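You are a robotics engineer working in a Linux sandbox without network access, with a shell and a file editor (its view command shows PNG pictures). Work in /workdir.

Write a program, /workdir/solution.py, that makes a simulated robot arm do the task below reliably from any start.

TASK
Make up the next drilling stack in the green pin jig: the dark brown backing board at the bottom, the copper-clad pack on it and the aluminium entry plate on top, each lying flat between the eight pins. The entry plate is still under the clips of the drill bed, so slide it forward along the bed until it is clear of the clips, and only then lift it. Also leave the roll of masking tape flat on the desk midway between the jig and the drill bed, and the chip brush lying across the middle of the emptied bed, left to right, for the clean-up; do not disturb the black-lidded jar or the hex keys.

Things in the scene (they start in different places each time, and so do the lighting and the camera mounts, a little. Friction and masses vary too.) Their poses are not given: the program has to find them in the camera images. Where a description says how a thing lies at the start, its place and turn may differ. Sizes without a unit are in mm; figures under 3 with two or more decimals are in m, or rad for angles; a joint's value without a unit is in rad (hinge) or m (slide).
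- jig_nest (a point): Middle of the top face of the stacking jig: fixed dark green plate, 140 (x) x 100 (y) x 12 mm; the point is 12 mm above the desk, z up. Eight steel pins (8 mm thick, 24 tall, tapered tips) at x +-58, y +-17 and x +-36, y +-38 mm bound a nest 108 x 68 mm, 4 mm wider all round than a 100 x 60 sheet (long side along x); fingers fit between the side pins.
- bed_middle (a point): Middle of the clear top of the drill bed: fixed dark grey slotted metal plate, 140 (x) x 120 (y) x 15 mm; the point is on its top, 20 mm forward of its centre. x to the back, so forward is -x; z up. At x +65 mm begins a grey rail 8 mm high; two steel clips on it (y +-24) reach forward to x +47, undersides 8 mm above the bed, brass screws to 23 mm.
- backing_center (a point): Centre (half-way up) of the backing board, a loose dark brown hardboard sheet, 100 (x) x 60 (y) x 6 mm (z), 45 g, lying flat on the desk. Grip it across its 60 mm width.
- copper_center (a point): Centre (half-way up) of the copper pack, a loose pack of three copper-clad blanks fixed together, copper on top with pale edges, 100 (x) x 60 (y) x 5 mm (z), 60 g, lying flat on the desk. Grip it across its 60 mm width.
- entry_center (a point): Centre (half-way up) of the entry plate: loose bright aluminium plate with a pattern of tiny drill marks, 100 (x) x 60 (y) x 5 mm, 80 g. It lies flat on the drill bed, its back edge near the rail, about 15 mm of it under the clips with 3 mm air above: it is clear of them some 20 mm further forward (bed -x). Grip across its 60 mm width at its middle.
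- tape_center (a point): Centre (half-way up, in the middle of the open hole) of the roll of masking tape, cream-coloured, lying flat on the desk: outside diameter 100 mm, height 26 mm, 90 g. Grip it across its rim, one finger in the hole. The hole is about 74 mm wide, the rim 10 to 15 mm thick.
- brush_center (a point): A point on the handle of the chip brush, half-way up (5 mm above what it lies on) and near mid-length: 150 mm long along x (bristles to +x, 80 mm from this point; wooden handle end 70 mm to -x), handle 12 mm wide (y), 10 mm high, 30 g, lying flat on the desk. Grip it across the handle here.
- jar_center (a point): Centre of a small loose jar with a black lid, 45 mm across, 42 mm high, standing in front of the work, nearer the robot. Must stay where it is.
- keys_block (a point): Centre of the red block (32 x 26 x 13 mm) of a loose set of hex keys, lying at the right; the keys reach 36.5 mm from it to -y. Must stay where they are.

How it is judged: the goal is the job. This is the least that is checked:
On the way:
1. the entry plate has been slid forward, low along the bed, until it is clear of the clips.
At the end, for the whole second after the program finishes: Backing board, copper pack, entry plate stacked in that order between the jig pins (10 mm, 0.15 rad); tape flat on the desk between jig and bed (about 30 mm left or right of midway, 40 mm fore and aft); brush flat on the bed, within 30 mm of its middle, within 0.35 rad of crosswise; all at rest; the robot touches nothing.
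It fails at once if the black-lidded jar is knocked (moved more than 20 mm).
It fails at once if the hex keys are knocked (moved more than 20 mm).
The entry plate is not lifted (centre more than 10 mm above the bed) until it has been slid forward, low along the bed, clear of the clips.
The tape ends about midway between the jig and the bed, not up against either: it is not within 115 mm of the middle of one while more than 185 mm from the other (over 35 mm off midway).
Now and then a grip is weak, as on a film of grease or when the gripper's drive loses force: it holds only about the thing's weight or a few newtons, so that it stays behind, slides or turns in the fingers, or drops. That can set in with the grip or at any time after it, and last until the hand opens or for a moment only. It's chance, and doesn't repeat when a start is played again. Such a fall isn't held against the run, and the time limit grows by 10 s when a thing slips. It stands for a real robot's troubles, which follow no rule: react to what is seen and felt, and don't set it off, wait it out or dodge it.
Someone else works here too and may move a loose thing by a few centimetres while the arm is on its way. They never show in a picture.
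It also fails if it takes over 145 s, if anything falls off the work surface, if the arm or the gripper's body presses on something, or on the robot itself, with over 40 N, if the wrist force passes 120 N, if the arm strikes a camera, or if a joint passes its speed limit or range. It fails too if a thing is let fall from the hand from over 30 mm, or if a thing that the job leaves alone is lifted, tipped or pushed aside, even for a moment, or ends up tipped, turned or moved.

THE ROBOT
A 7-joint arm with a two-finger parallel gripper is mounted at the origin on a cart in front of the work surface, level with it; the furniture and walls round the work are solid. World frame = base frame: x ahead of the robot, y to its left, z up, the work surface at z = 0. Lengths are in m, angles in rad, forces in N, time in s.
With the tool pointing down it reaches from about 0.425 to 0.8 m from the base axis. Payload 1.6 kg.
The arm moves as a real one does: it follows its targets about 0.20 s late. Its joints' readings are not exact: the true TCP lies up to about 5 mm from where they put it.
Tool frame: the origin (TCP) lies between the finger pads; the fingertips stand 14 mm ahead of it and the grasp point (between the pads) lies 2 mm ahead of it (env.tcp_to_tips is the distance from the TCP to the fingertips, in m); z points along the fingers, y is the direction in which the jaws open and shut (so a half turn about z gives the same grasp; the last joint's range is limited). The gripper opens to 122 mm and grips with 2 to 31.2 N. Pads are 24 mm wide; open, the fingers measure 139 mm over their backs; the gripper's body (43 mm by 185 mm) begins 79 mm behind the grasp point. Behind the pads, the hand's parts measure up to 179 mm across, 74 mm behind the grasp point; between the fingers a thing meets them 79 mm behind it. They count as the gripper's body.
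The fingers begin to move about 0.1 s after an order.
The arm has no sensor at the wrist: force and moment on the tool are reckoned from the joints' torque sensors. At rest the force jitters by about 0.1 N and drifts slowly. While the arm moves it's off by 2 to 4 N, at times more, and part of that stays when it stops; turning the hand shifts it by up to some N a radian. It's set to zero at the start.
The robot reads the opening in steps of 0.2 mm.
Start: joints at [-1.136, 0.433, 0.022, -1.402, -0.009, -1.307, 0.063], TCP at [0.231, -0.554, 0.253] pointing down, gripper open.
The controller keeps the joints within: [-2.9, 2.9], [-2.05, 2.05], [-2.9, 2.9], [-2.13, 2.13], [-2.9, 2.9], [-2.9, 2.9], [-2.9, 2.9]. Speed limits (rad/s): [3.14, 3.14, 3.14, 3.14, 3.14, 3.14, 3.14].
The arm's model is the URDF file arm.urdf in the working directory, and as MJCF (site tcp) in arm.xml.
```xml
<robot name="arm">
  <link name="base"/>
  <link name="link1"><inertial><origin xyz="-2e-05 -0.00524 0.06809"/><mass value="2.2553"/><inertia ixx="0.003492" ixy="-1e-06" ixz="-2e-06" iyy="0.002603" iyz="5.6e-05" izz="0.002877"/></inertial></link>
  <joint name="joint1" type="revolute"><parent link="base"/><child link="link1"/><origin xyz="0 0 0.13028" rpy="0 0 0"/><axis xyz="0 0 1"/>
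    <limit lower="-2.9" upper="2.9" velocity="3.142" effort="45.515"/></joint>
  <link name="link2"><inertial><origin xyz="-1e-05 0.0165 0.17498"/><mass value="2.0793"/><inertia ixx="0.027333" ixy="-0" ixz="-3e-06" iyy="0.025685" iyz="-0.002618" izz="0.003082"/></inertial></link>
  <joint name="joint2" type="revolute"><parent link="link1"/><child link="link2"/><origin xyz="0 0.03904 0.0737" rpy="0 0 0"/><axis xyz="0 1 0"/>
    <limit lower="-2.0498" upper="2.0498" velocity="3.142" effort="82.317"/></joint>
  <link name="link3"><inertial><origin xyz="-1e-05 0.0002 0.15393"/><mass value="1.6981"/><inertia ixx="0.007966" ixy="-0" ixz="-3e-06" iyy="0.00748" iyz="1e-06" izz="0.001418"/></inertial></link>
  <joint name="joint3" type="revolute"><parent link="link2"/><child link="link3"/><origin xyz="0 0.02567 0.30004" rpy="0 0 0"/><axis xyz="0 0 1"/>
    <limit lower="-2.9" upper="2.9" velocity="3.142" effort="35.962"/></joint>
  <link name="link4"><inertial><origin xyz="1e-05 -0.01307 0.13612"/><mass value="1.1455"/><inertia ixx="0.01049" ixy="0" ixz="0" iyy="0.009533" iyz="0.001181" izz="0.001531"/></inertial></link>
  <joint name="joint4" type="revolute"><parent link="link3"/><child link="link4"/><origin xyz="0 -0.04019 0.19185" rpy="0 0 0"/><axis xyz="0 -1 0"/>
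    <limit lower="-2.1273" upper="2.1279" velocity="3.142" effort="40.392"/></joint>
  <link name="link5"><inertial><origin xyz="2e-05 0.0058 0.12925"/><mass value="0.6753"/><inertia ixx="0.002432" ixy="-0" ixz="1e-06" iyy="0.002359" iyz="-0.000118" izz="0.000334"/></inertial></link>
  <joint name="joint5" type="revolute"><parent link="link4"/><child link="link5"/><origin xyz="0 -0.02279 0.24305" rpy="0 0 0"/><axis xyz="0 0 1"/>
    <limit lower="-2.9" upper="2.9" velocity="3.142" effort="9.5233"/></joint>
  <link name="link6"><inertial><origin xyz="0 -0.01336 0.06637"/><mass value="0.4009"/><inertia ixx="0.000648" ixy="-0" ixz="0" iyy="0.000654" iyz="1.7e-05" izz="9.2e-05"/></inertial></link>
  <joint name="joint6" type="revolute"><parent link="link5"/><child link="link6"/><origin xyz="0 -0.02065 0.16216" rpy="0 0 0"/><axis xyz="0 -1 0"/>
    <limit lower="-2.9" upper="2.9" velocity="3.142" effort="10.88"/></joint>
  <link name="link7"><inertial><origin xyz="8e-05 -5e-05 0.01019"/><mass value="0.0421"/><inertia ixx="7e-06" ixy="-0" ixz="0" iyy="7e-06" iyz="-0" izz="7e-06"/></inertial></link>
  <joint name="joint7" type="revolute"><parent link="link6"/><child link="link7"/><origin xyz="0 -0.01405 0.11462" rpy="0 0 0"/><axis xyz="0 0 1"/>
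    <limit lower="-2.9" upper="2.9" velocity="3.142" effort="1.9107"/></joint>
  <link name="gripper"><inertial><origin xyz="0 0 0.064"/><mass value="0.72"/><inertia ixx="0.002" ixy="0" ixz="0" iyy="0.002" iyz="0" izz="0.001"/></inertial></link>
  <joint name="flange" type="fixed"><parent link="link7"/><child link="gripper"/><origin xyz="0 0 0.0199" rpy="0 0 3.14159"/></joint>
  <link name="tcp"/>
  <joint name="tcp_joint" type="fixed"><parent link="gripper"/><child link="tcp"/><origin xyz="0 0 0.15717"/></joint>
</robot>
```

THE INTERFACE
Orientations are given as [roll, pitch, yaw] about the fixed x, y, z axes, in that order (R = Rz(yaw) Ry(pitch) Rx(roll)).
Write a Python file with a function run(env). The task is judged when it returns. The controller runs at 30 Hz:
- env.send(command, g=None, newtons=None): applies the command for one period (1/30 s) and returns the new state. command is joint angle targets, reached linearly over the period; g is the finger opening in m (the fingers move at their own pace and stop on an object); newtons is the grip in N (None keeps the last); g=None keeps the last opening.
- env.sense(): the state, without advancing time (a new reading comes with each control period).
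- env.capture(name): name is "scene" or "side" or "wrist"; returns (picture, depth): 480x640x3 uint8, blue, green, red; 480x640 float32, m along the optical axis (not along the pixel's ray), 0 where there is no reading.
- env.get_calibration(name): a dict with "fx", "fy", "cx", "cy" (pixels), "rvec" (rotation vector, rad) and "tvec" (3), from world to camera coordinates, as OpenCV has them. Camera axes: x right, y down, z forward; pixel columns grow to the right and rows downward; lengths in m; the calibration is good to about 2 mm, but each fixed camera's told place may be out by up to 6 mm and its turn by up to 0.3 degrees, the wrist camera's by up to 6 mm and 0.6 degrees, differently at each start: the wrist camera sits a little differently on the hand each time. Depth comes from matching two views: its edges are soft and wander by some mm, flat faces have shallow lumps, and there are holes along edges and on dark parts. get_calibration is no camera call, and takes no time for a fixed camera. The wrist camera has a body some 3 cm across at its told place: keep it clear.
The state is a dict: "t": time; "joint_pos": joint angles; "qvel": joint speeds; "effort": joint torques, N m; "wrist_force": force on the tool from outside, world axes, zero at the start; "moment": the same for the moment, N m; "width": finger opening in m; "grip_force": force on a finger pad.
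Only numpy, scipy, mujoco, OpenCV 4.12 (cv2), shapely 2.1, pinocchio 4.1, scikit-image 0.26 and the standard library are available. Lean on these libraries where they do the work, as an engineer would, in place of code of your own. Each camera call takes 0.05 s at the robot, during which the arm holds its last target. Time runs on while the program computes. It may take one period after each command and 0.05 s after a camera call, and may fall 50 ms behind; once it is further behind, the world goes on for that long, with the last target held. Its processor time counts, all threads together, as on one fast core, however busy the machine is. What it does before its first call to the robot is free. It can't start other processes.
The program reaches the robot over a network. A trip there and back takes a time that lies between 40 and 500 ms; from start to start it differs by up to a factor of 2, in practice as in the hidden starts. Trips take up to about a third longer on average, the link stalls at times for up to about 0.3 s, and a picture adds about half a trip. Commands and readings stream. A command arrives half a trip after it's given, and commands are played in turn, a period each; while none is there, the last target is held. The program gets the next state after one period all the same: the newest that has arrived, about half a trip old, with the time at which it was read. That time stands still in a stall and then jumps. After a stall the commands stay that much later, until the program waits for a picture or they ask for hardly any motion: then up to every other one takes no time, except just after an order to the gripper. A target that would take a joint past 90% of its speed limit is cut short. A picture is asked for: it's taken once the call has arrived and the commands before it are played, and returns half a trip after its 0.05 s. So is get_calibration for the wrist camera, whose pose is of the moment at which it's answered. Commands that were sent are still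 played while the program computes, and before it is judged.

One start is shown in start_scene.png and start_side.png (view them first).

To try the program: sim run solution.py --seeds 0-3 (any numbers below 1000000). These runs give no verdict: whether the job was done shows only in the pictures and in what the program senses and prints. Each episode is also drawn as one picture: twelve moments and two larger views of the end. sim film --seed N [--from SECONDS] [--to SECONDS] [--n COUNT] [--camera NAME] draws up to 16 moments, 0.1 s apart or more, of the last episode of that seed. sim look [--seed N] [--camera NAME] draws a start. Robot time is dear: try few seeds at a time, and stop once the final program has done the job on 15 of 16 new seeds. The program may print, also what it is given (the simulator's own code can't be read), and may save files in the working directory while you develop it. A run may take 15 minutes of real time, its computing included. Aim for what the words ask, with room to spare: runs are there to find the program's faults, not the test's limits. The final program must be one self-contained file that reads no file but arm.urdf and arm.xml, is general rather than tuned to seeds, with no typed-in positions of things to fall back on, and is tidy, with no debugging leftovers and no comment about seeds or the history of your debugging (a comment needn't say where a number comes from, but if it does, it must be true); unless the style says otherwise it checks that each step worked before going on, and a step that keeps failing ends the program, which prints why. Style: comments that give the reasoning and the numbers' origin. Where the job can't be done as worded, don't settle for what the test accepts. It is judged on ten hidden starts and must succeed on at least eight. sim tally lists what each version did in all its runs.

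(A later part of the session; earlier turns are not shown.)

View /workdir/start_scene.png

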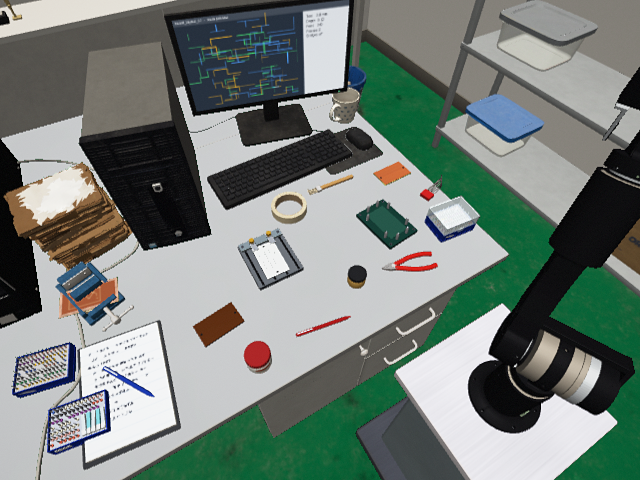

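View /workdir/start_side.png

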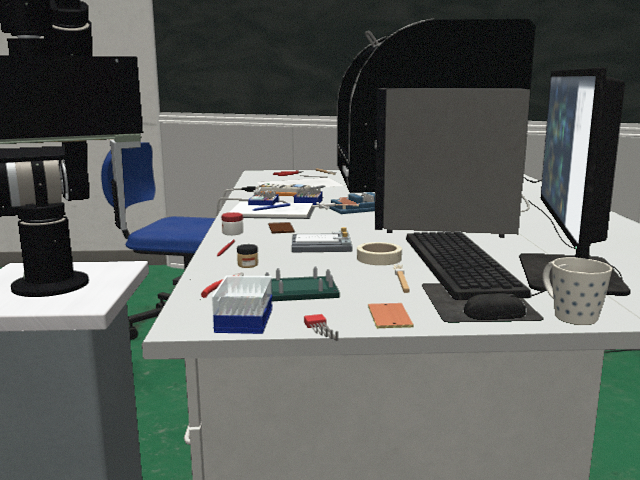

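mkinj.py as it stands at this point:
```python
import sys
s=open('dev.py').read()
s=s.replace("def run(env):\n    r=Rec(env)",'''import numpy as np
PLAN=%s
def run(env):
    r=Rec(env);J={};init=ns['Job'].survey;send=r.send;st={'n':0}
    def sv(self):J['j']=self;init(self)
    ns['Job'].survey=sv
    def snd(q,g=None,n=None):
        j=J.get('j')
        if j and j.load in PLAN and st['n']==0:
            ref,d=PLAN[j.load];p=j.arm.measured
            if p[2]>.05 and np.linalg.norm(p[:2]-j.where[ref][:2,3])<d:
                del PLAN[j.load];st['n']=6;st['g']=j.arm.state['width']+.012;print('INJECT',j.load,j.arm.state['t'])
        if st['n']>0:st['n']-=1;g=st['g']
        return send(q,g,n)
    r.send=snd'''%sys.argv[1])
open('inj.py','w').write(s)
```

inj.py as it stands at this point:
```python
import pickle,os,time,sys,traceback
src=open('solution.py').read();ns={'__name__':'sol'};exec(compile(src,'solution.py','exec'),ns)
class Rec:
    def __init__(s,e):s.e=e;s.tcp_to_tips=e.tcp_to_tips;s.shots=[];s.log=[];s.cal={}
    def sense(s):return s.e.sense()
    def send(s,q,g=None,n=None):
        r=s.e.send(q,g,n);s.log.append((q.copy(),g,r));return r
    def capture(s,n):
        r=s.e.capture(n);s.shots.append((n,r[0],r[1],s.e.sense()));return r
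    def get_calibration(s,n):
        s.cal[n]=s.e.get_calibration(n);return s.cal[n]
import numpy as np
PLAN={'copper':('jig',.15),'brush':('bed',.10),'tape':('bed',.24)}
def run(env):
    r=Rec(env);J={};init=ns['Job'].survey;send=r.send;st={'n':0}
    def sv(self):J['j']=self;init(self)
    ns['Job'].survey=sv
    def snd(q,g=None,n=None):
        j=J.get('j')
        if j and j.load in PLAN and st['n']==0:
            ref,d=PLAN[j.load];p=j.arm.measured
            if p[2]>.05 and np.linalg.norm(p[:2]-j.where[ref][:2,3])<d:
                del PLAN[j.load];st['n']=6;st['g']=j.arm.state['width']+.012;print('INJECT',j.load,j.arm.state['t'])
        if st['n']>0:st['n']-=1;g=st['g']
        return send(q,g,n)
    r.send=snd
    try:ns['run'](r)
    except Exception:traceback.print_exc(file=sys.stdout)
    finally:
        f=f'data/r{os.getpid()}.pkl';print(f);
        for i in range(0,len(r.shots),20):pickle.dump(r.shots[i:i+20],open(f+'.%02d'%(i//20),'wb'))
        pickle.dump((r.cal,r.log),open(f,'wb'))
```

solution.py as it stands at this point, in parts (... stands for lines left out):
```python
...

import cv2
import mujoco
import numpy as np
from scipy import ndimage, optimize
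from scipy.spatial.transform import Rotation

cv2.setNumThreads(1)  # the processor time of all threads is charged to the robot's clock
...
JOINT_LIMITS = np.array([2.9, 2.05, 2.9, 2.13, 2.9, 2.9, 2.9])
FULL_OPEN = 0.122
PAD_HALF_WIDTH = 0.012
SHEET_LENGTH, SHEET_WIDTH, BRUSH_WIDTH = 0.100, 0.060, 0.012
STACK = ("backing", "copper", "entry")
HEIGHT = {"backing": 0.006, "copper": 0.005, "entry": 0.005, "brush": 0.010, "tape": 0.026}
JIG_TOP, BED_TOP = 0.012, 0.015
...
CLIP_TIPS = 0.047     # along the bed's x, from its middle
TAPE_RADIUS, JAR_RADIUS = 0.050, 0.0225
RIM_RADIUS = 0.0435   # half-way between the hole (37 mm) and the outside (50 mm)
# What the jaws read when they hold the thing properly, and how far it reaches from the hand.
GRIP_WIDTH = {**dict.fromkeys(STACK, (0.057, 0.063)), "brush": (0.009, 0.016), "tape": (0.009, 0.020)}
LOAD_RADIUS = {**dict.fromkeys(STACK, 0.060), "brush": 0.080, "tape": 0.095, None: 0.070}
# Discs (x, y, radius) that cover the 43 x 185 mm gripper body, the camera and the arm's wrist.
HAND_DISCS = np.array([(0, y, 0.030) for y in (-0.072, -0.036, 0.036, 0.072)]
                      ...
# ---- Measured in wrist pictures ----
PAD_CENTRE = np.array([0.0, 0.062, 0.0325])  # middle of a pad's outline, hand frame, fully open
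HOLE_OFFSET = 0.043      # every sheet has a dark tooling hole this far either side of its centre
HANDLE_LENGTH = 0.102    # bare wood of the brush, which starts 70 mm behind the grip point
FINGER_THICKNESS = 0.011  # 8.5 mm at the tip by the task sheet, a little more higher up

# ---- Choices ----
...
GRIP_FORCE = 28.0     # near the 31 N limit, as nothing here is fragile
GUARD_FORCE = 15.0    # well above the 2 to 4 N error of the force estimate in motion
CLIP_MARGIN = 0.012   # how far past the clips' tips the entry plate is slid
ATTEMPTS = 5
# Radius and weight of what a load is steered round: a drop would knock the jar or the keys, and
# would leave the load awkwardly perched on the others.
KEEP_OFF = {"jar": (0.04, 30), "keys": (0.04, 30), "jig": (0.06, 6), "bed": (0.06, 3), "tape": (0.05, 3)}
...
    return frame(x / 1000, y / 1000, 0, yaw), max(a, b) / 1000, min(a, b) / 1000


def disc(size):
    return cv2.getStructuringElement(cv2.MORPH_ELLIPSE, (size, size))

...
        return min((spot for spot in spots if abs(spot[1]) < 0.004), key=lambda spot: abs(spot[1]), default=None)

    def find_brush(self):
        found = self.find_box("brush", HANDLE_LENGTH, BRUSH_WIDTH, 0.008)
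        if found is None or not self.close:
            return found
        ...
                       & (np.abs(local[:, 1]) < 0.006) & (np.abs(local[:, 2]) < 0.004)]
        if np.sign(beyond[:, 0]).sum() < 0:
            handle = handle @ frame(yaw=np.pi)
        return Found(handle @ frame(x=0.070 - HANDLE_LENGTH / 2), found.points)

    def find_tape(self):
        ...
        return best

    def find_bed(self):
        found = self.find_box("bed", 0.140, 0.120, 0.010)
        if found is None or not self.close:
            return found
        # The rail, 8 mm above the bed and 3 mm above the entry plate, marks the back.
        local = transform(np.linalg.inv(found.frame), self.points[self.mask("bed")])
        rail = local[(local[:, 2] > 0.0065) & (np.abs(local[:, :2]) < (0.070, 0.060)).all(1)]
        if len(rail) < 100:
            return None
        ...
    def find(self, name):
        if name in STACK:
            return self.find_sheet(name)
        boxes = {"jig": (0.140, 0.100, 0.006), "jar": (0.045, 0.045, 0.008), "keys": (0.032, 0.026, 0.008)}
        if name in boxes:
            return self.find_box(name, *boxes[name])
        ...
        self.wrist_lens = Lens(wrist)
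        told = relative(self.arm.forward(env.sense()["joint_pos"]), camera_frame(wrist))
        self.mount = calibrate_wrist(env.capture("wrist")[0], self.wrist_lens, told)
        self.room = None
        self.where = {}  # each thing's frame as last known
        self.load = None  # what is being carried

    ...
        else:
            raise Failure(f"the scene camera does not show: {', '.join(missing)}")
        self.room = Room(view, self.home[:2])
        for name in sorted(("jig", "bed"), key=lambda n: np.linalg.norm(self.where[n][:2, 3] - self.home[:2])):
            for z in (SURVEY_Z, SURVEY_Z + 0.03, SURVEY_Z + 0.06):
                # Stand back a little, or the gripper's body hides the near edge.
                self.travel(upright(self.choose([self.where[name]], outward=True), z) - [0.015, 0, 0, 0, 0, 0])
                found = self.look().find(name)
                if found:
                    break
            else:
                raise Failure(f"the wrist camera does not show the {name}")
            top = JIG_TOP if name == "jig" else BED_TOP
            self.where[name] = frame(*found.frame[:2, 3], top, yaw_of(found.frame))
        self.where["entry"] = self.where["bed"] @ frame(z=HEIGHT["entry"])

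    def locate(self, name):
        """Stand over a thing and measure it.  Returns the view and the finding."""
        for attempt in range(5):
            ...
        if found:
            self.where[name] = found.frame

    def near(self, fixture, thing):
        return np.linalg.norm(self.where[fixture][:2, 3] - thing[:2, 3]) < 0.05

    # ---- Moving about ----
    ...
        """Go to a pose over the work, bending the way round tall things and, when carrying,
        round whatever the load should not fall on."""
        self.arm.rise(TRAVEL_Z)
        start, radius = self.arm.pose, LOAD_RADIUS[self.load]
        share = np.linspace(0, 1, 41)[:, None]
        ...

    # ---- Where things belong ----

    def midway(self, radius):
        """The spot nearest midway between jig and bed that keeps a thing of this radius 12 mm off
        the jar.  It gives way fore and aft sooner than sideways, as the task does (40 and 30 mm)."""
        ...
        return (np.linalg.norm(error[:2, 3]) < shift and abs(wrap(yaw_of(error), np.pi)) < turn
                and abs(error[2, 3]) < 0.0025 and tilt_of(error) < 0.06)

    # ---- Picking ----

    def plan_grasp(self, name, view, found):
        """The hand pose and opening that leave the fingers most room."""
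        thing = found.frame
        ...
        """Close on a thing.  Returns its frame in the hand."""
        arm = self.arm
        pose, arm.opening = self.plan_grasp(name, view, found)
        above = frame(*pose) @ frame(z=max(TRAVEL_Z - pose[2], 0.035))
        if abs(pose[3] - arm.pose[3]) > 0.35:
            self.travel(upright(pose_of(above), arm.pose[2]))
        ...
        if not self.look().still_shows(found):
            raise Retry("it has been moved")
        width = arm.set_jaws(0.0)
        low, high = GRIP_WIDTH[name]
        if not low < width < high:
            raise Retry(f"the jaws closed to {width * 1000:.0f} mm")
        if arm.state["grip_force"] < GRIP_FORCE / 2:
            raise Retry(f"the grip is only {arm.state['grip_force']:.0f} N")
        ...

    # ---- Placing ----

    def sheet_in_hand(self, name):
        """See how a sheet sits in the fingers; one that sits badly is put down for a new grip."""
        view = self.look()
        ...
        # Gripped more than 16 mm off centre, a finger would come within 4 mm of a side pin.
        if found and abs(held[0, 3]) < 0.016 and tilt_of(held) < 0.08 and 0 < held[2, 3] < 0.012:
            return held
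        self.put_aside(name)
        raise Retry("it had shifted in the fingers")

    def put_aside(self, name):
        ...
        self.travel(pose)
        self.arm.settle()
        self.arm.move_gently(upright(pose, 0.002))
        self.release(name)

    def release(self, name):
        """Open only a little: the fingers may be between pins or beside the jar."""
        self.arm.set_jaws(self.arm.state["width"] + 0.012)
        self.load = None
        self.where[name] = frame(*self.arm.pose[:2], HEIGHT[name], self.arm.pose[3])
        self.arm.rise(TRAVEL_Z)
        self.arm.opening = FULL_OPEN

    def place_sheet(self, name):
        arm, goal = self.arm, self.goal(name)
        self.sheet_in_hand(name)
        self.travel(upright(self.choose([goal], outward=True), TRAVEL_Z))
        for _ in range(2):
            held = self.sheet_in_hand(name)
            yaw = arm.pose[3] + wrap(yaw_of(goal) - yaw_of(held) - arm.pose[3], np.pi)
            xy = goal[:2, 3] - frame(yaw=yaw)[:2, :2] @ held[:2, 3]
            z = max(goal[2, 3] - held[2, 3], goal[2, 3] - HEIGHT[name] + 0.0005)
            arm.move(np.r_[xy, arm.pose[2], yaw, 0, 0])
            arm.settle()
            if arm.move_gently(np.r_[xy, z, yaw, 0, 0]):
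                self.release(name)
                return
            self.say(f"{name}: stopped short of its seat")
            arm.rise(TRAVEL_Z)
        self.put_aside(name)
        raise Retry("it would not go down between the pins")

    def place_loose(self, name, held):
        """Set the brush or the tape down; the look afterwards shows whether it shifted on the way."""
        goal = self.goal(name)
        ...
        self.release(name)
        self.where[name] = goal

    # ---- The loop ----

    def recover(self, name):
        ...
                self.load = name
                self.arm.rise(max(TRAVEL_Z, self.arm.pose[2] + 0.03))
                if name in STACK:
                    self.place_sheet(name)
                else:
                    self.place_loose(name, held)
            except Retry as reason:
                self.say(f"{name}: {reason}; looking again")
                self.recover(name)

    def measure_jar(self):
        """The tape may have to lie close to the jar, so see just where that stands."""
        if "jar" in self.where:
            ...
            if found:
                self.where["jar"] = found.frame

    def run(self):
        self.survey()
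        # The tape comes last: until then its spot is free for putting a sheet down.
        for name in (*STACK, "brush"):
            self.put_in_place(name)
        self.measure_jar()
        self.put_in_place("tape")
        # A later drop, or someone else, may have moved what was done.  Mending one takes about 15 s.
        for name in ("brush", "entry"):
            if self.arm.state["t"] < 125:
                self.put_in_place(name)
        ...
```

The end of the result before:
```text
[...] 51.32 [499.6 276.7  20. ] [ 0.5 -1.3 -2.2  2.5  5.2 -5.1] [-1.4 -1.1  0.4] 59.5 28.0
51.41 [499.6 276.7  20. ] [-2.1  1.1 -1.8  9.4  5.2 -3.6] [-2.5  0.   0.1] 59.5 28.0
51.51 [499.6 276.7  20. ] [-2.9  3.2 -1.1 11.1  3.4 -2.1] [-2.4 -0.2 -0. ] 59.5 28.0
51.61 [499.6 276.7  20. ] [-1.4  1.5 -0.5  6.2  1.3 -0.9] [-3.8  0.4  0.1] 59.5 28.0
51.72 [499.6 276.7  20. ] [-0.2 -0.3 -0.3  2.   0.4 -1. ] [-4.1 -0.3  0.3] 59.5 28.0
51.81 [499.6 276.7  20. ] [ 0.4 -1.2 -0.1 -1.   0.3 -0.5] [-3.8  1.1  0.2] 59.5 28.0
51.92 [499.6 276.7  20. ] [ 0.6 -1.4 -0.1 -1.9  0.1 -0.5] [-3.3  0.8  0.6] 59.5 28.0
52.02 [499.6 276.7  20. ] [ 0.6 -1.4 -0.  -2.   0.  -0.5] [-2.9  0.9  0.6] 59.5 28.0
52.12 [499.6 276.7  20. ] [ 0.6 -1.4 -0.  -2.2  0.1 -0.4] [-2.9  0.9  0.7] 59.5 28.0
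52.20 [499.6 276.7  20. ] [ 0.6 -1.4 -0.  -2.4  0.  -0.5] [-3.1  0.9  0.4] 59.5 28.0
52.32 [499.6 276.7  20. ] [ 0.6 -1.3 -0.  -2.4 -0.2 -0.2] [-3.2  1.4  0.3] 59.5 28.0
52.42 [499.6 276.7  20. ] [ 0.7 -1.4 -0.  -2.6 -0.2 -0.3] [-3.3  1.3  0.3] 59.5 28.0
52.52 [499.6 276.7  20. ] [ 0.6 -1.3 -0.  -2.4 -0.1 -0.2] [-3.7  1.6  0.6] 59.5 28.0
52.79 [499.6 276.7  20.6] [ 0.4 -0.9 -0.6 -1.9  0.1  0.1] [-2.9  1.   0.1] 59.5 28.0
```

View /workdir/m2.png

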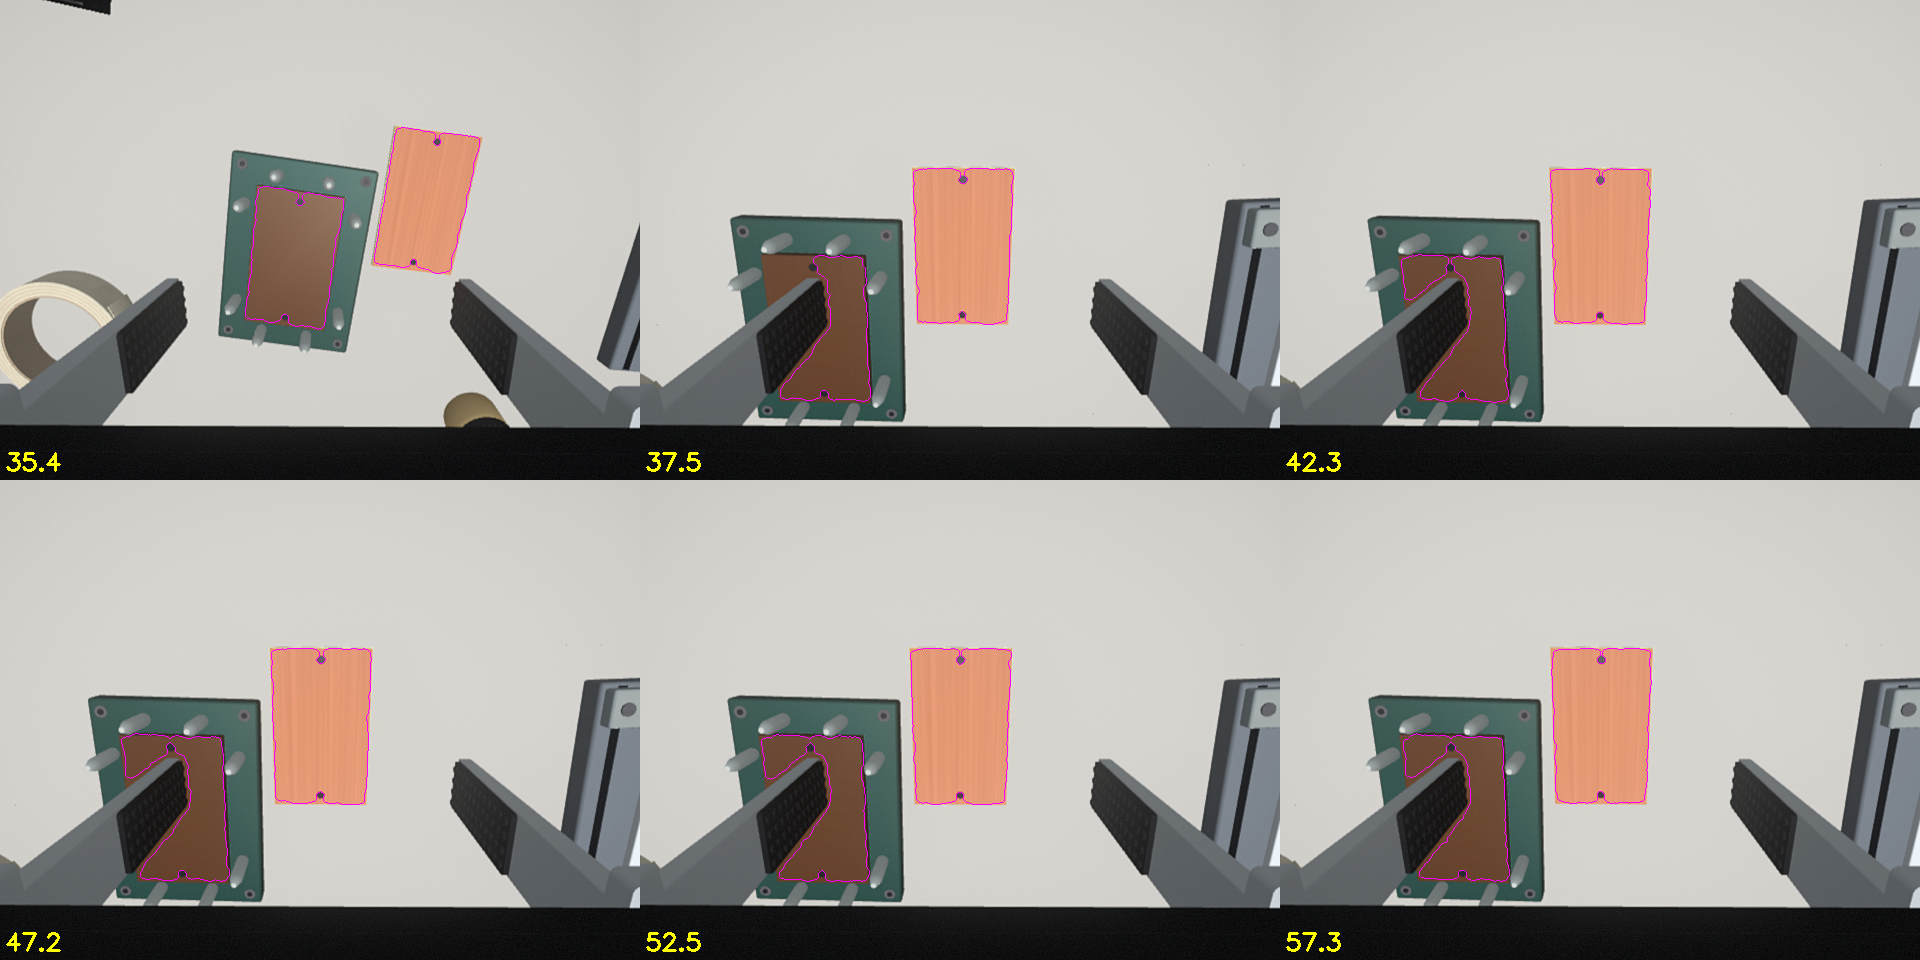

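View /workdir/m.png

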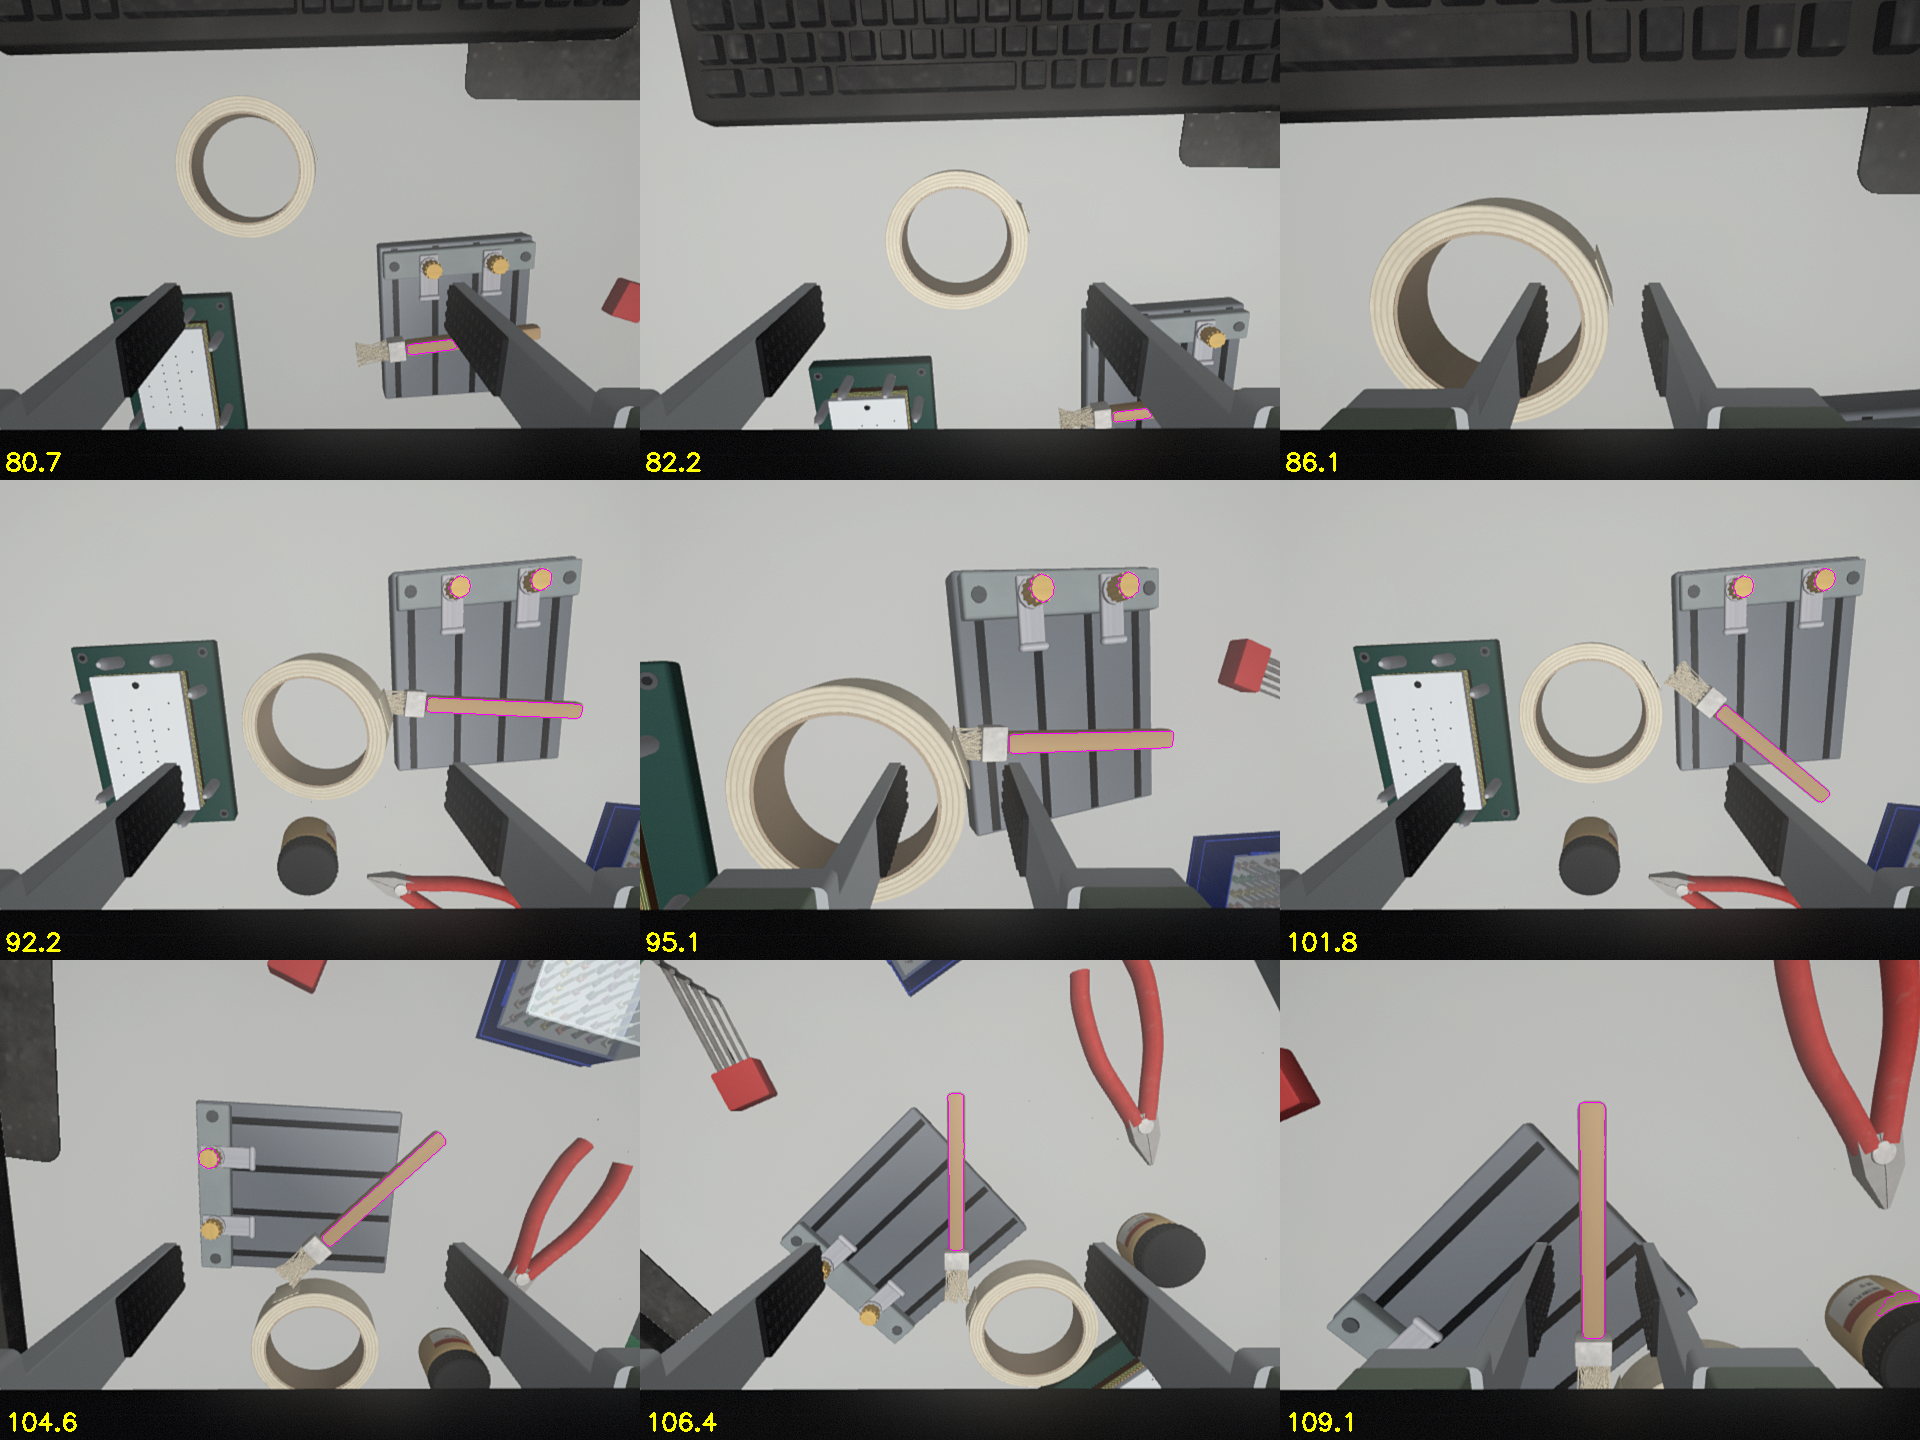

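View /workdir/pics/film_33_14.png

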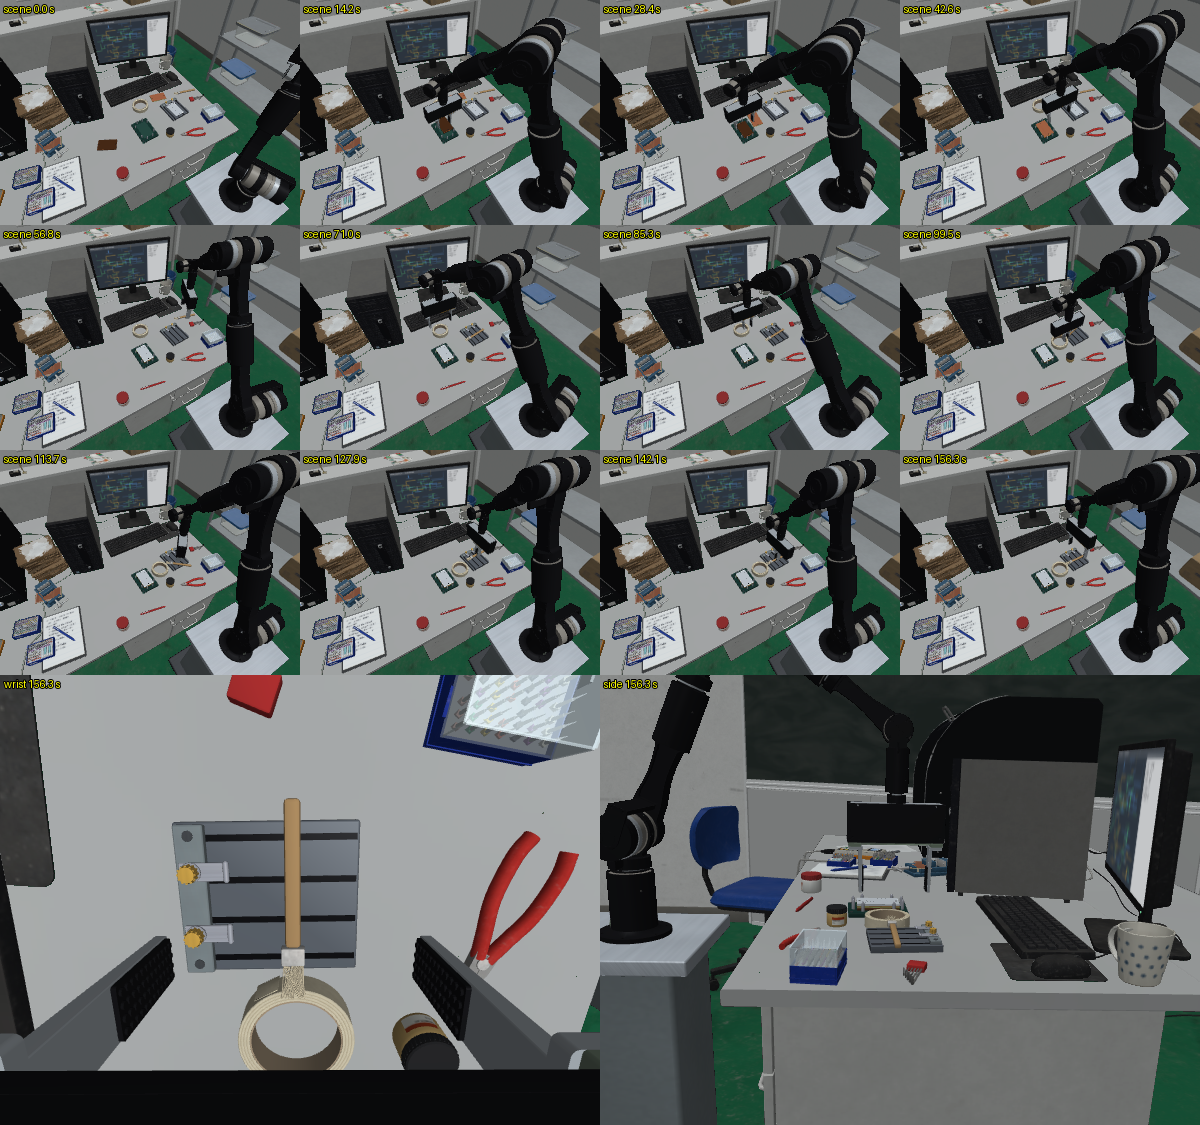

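```bash
cd /workdir; python - <<'E'
s=open('solution.py').read()
def rep(a,b):
    global s
    assert s.count(a)==1,(s.count(a),a)
    s=s.replace(a,b)
def between(a,b,new):
    global s
    i=s.index(a);j=s.index(b,i);s=s[:i]+new+s[j:]
rep("import numpy as np\n","import numpy as np\nimport shapely\n")
rep("SHEET_LENGTH, SHEET_WIDTH, BRUSH_WIDTH = 0.100, 0.060, 0.012\n","SHEET_LENGTH, SHEET_WIDTH = 0.100, 0.060\nBRUSH_LENGTH, HANDLE_WIDTH = 0.150, 0.012\nBRUSH_GRIP = -0.005   # the grip point, from mid-length towards the bristles\nJIG_SIZE, BED_SIZE = (0.140, 0.100), (0.140, 0.120)\n")
between("# What the jaws read","LOAD_RADIUS","RIM_WIDTH = 0.015     # 13 mm, and 2 mm because the flat inner pad bridges the hole's curve\n# How far a carried thing, or with None the open hand, reaches from the hand's axis.\n")
rep("HANDLE_LENGTH = 0.102    # bare wood of the brush, which starts 70 mm behind the grip point\n","HANDLE_LENGTH = 0.102    # the bare wood of the brush\nBRISTLE_WIDTH = 0.022\n")
rep("HANDLE_LENGTH, BRUSH_WIDTH, 0.008)","HANDLE_LENGTH, HANDLE_WIDTH, 0.008)")
rep("frame(x=0.070 - HANDLE_LENGTH / 2)","frame(x=(BRUSH_LENGTH - HANDLE_LENGTH) / 2)")
rep('self.find_box("bed", 0.140, 0.120, 0.010)','self.find_box("bed", *BED_SIZE, 0.010)')
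rep("< (0.070, 0.060)).all(1)","< np.array(BED_SIZE) / 2).all(1)")
rep('"jig": (0.140, 0.100, 0.006)','"jig": (*JIG_SIZE, 0.006)')
rep('''def disc(size):''','''def rectangle(matrix, length, width):
    """Footprint of a rectangle centred on a frame."""
    corners = np.array([[1, 1, 0], [-1, 1, 0], [-1, -1, 0], [1, -1, 0]]) * (length / 2, width / 2, 0)
    return shapely.Polygon(transform(matrix, corners)[:, :2])


def disc(size):''')
rep('''        for name in sorted(("jig", "bed"), key=lambda n: np.linalg.norm(self.where[n][:2, 3] - self.home[:2])):
            for z in (SURVEY_Z, SURVEY_Z + 0.03, SURVEY_Z + 0.06):
                # Stand back a little, or the gripper's body hides the near edge.
                self.travel(upright(self.choose([self.where[name]], outward=True), z) - [0.015, 0, 0, 0, 0, 0])
                found = self.look().find(name)
                if found:
                    break
            else:
                raise Failure(f"the wrist camera does not show the {name}")
            top = JIG_TOP if name == "jig" else BED_TOP
            self.where[name] = frame(*found.frame[:2, 3], top, yaw_of(found.frame))
        self.where["entry"] = self.where["bed"] @ frame(z=HEIGHT["entry"])
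''','''        nearer, further = sorted(("jig", "bed"), key=lambda n: np.linalg.norm(self.where[n][:2, 3] - self.home[:2]))
        self.measure_fixture(nearer)
        self.measure_jar()
        self.measure_fixture(further)
        self.where["entry"] = self.where["bed"] @ frame(z=HEIGHT["entry"])

    def measure_fixture(self, name):
        for z in (SURVEY_Z, SURVEY_Z + 0.03, SURVEY_Z + 0.06):
            # Stand back a little, or the gripper's body hides the near edge.
            pose = self.choose([frame(*self.where[name][:2, 3], z, yaw_of(self.where[name]))], outward=True)
            self.travel(pose - [0.015, 0, 0, 0, 0, 0])
            found = self.look().find(name)
            if found:
                top = JIG_TOP if name == "jig" else BED_TOP
                self.where[name] = frame(*found.frame[:2, 3], top, yaw_of(found.frame))
                return
        raise Failure(f"the wrist camera does not show the {name}")

    def measure_jar(self):
        """The tape may have to lie close to the jar, so see just where that stands."""
        if "jar" in self.where:
            xy = self.where["jar"][:2, 3]
            self.travel(np.r_[xy * max(1.0, 0.42 / np.linalg.norm(xy)), SURVEY_Z + 0.02, 0, 0, 0])
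            found = self.look().find("jar")
            if found and self.near("jar", found.frame):
                self.where["jar"] = found.frame
''')
i=s.rindex("    def measure_jar");j=s.index("    def run(self)");s=s[:i]+s[j:]
rep('''    def near(self, fixture, thing):
        return np.linalg.norm(self.where[fixture][:2, 3]''','''    def near(self, name, thing):
        return np.linalg.norm(self.where[name][:2, 3]''')
between("    def midway(","    # ---- Picking",'''    def footprints(self):
        """Outlines of what stands round the spot between jig and bed."""
        shapes = {"jig": rectangle(self.where["jig"], *JIG_SIZE),
                  "bed": rectangle(self.where["bed"] @ frame(x=-BED_MIDDLE), *BED_SIZE)}
        if "jar" in self.where:
            shapes["jar"] = shapely.Point(self.where["jar"][:2, 3]).buffer(JAR_RADIUS)
        return shapes

    def midway(self, radius):
        """The spot nearest midway between jig and bed that leaves room round a thing of this radius.
        The search keeps well inside the task's 40 mm fore and aft and 30 mm sideways."""
        jig, bed = self.where["jig"][:2, 3], self.where["bed"][:2, 3]
        across = (bed - jig) / np.linalg.norm(bed - jig)
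        fore, side = (a.ravel() for a in np.meshgrid(np.linspace(-0.032, 0.032, 33), np.linspace(-0.016, 0.016, 17)))
        spots = (jig + bed) / 2 + np.outer(side, across) + np.outer(fore, [across[1], -across[0]])
        points = shapely.points(spots)
        cost = (fore / 0.040) ** 2 + (side / 0.030) ** 2
        for name, shape in self.footprints().items():
            lack = np.maximum(0, 0.012 + radius - shapely.distance(points, shape))
            cost += (lack / (0.001 if name == "jar" else 0.003)) ** 2
        # The brush overhangs the bed.  It can give way too, so the two share what is lacking.
        brush = rectangle(self.where["bed"] @ frame(yaw=np.pi / 2), BRUSH_LENGTH, BRISTLE_WIDTH)
        cost += (np.maximum(0, 0.010 + radius - shapely.distance(points, brush)) / 0.030) ** 2
        return spots[np.argmin(cost)]

    def gap_to_tape(self, brush):
        return rectangle(brush, BRUSH_LENGTH, BRISTLE_WIDTH).distance(shapely.Point(self.tape_spot)) - TAPE_RADIUS

    def goal(self, name):
        if name in STACK:
            return self.where["jig"] @ frame(z=sum(HEIGHT[n] for n in STACK[:STACK.index(name) + 1]))
        if name == "tape":
            return frame(*self.tape_spot, HEIGHT[name])
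        # The brush lies as near the bed's middle as leaves 10 mm between it and the tape.
        options = [self.where["bed"] @ frame(y=y, z=HEIGHT[name], yaw=np.pi / 2)
                   for y in sorted(np.linspace(-0.018, 0.018, 19), key=abs)]
        return max(options, key=lambda brush: min(0.010, self.gap_to_tape(brush)))

    def in_place(self, name, found):
        error = relative(self.goal(name), found.frame)
        shift, turn = np.linalg.norm(error[:2, 3]), abs(wrap(yaw_of(error), np.pi))
        if abs(error[2, 3]) > 0.0025 or tilt_of(error) > 0.06:  # half a sheet's thickness; not flat
            return False
        if name in STACK:  # the pins leave a sheet 4 mm each way and 0.1 rad
            return shift < 0.007 and turn < 0.12
        if name == "brush":  # half of the 0.35 rad that the task allows
            return shift < 0.007 and turn < 0.17 and self.gap_to_tape(found.frame) > 0.003
        return shift < 0.007

''')
between("    def plan_grasp(","        above = frame(*pose)",'''    @staticmethod
    def grip_options(name):
        """Ways to grip a thing: (hand frame on the thing, width between the pads, cost).

        The costly ones are for a thing that has fallen against something: far off its balance
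        point or, for a sheet, by its ends.  A sheet so held is put aside and gripped anew.
        """
        if name == "tape":  # 21 of its 26 mm between the pads
            return [(frame(yaw=yaw) @ frame(y=RIM_RADIUS, z=-0.021), RIM_WIDTH, 0)
                    for yaw in np.arange(12) * np.pi / 6]
        if name == "brush":
            return [(frame(x=BRUSH_GRIP + x, z=0.0015 - HEIGHT[name]), HANDLE_WIDTH, 300 * abs(x))
                    for x in (0, 0.006, 0.012, -0.006, -0.012, -0.025, -0.040, -0.055)]
        z = TIP_GAP - HEIGHT[name]
        return ([(frame(x=x, z=z), SHEET_WIDTH, 300 * abs(x)) for x in (0, -0.006, 0.006, -0.012, 0.012)]
                + [(frame(x=x, z=z), SHEET_WIDTH, 14) for x in (-0.024, 0.024, -0.036, 0.036)]
                + [(frame(y=y, z=z, yaw=np.pi / 2), SHEET_LENGTH, 12) for y in (0, -0.015, 0.015)])

    def plan_grasp(self, name, view, found):
        """The hand pose, opening and expected width of the best grip that leaves the fingers room."""
        thing = found.frame
        if tilt_of(thing) < 0.06:
            thing = frame(*thing[:3, 3], yaw_of(thing))
        elif tilt_of(thing) > 0.9:
            raise Failure(f"the {name} stands too steeply to be gripped")
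        points = view.surroundings()
        points = points[np.linalg.norm(points[:, :2] - thing[:2, 3], axis=1) < 0.11]
        best, least = None, np.inf
        for option, width, cost in self.grip_options(name):
            if cost >= least:
                continue
            grasp = thing @ option
            local = transform(np.linalg.inv(grasp), points)
            # What stands above the fingertips beside the thing, its own smeared edge aside.
            x, y = np.abs(local[(local[:, 2] > 0.001) & (np.abs(local[:, 1]) > width / 2 + 0.003), :2]).T
            openings = np.minimum(FULL_OPEN, width + np.array([0.026, 0.018, 0.012, 0.007]))
            rooms = []
            for opening in openings:
                gaps = np.hypot(np.maximum(0, x - PAD_HALF_WIDTH), np.maximum(0, y - opening / 2 - FINGER_THICKNESS))
                nearest = np.sort(np.r_[gaps, np.ones(4)])[3]  # three stray points are allowed
                rooms.append(min(nearest - 1e-5 * np.sum(gaps == 0), (opening - width) / 2))
            # 8 mm of room is ample; under 2 mm the finger may well land on something.
            cost += 1000 * max(0, 0.008 - max(rooms)) + 10000 * max(0, 0.002 - max(rooms))
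            for yaw in (0, np.pi):
                pose = pose_of(grasp @ frame(yaw=yaw))
                total = cost + self.awkwardness(pose)
                if total < least:
                    best, least = (pose, openings[int(np.argmax(rooms))], width), total
        if best is None:
            raise Failure(f"the {name} lies where the hand cannot grip it")
        return best

    def grasp(self, name, view, found):
        """Close on a thing.  Returns its frame in the hand."""
        arm = self.arm
        pose, arm.opening, expected = self.plan_grasp(name, view, found)
''')
rep('''        low, high = GRIP_WIDTH[name]
        if not low < width < high:
''','''        if abs(width - expected) > (0.006 if name == "tape" else 0.003):  # the rim is 10 to 15 mm thick
''')
between("    def sheet_in_hand(","    def release(",'''    def sheet_in_hand(self, name, held):
        """See how a sheet sits in the fingers; one that sits badly is put aside for a new grip."""
        view = self.look()
        found = view.find(name)
        seen = relative(view.hand, found.frame) if found else None
        if found and np.linalg.norm(seen[:3, 3]) < 0.05 and seen[2, 3] > -0.02:
            held = seen
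            # Gripped more than 16 mm off centre, a finger would come within 4 mm of a side pin.
            if (abs(held[0, 3]) < 0.016 and abs(wrap(yaw_of(held), np.pi)) < 0.2
                    and tilt_of(held) < 0.08 and 0 < held[2, 3] < 0.012):
                return held
        self.put_aside(name, held)
        raise Retry("it did not sit square in the fingers, and was put aside")

    def put_aside(self, name, held):
        """Lay a sheet on the free desk between jig and bed."""
        self.arm.rise(TRAVEL_Z + 0.025)  # one end may be hanging down
        # Fingertips down to the desk, which presses a tipped sheet flat.
        held = frame(*held[:2, 3], HEIGHT[name] - TIP_GAP, yaw_of(held))
        spot = self.midway(LOAD_RADIUS[name])
        self.set_down(name, held, frame(*spot, HEIGHT[name], yaw_of(self.where["jig"])))

''')
rep('''    def release(self, name):
        """Open only a little: the fingers may be between pins or beside the jar."""
        self.arm.set_jaws(self.arm.state["width"] + 0.012)
        self.load = None
        self.where[name] = frame(*self.arm.pose[:2], HEIGHT[name], self.arm.pose[3])
''','''    def release(self, name, goal):
        """Open only a little: the fingers may be between pins or beside the jar."""
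        self.arm.set_jaws(self.arm.state["width"] + RELEASE_GAP)
        self.load, self.where[name] = None, goal
''')
rep("ATTEMPTS = 5\n","RELEASE_GAP = 0.012   # how much the jaws open to let go\nATTEMPTS = 5\n")
rep('''    def place_sheet(self, name):
        arm, goal = self.arm, self.goal(name)
        self.sheet_in_hand(name)
''','''    def stack(self, name, held):
        """Lower a sheet between the pins, aimed by where it is seen to sit in the hand."""
        arm, goal = self.arm, self.goal(name)
        held = self.sheet_in_hand(name, held)
''')
rep("            held = self.sheet_in_hand(name)\n","            held = self.sheet_in_hand(name, held)\n")
rep("                self.release(name)\n                return","                self.release(name, goal)\n                return")
rep("        self.put_aside(name)\n        raise Retry(\"it would","        self.put_aside(name, held)\n        raise Retry(\"it would")
between("    def place_loose(","    # ---- The loop",'''    def set_down(self, name, held, goal):
        """Lay a thing on a flat place, turned so that the fingers have room.  The look afterwards
        shows whether it shifted on the way."""
        held = frame(*held[:3, 3], yaw_of(held))
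        turns = np.arange(12) * np.pi / 6 if name == "tape" else (0, np.pi)
        poses = [pose_of(goal @ frame(yaw=yaw) @ np.linalg.inv(held)) for yaw in turns]
        in_the_way = shapely.union_all(list(self.footprints().values()))
        if name == "tape":
            in_the_way |= rectangle(self.where["brush"], BRUSH_LENGTH, BRISTLE_WIDTH)
        span = self.arm.state["width"] + RELEASE_GAP + 2 * FINGER_THICKNESS

        def cost(pose):
            room = rectangle(frame(*pose), 2 * PAD_HALF_WIDTH, span).distance(in_the_way)
            return self.awkwardness(pose) + 300 * max(0.0, 0.020 - room)

        pose = min(poses, key=cost)
        self.travel(upright(pose, max(TRAVEL_Z, self.arm.pose[2])))
        self.arm.settle()
        self.arm.move_gently(pose)  # if it stops early, the thing is already resting on something
        self.release(name, goal)

''')
rep('''                    self.place_sheet(name)
                else:
                    self.place_loose(name, held)
''','''                    self.stack(name, held)
                else:
                    self.set_down(name, held, self.goal(name))
''')
rep('''        self.room = None
''','''        self.room = self.tape_spot = None
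''')
rep('''        self.where["entry"] = self.where["bed"] @ frame(z=HEIGHT["entry"])
''','''        self.where["entry"] = self.where["bed"] @ frame(z=HEIGHT["entry"])
        self.tape_spot = self.midway(TAPE_RADIUS)
''')
rep('''        self.measure_jar()
        self.put_in_place("tape")
''','''        self.measure_jar()
        self.tape_spot = self.midway(TAPE_RADIUS)
        self.put_in_place("tape")
''')
open('solution.py','w').write(s)
E
python - <<'E'
import pickle,glob,numpy as np
for f in glob.glob('/workdir/data/r*.pkl'):
    c,l=pickle.load(open(f,'rb'));w=np.array([r['width'] for q,g,r in l if r['grip_force']>27]);print([(k,int((np.round(w*1e3)==k).sum())) for k in np.unique(np.round(w*1e3)).astype(int).tolist() if (np.round(w*1e3)==k).sum()>20])
E
python mkinj.py "{'copper':('jig',.15)}"; sim run inj.py --seeds 13-14
```

```text
[(12, 133), (59, 415), (60, 183)]
[(12, 138), (15, 137), (59, 288), (60, 83)]
[(12, 148), (14, 128), (59, 183), (60, 385)]
[(12, 161), (13, 156), (59, 363), (60, 216)]
[(12, 128), (14, 133), (59, 162), (60, 436)]
[(12, 144), (13, 127), (59, 193), (60, 362)]
[(12, 630), (15, 128), (59, 584)]
[(12, 138), (59, 356), (60, 189)]
[(59, 85), (60, 167)]
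[(12, 51), (13, 122), (14, 48), (59, 361), (60, 257)]
[(12, 129), (15, 129), (59, 378), (60, 103)]
[(60, 464)]
[(60, 93)]
seed 13: ran (114.32 s, 0.33 s of it while the program computed)
  peaks (forces smoothed over 0.04 s; joint_speed as a share of its limit): {'wrist_N': 4.74, 'joint_speed': 0.57}; upsets: ['backing_board was moved 32 mm at 5.7 s']
  printed:
     22.9 s  backing: in place, off by [-0.3 -0.   0.2] mm
    INJECT copper 32.55
     33.1 s  copper: it slipped out of the fingers; looking again
     50.3 s  copper: it did not sit square in the fingers, and was put aside; looking again
     63.2 s  copper: in place, off by [-0.4  0.3  0.2] mm
     70.4 s  entry: slid 13 mm clear of the clips
     77.0 s  entry: in place, off by [-0.5  0.3  0.2] mm
     90.0 s  brush: in place, off by [-0.1  0.2  0.2] mm
    106.6 s  tape: in place, off by [-0.9 -2.   0.1] mm
    109.6 s  brush: in place, off by [-0.9  0.4  0.2] mm
    112.9 s  entry: in place, off by [-0.5 -0.1  0.2] mm
    112.9 s  done
    data/r2226.pkl
seed 14: ran (105.94 s, 0.26 s of it while the program computed)
  peaks (forces smoothed over 0.04 s; joint_speed as a share of its limit): {'wrist_N': 6.12, 'joint_speed': 0.57}
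  printed:
     19.7 s  backing: in place, off by [-0.4  0.1  0.2] mm
    INJECT copper 28.0083
     28.5 s  copper: it slipped out of the fingers; looking again
     44.5 s  copper: it did not sit square in the fingers, and was put aside; looking again
     57.1 s  copper: in place, off by [-0.2 -0.2  0.2] mm
     64.0 s  entry: slid 9 mm clear of the clips
     70.3 s  entry: in place, off by [-0.3 -0.2  0.2] mm
     83.6 s  brush: in place, off by [-0.6  1.5  0.1] mm
     99.6 s  tape: in place, off by [-1.2  0.7  0.1] mm
    102.1 s  brush: in place, off by [0.2 1.2 0.1] mm
    104.5 s  entry: in place, off by [-0.2 -0.2  0.1] mm
    104.5 s  done
    data/r2227.pkl
seed 13 drawn, picture: /workdir/pics/film_35_13.png
seed 14 drawn, picture: /workdir/pics/film_35_14.png
2 run
```

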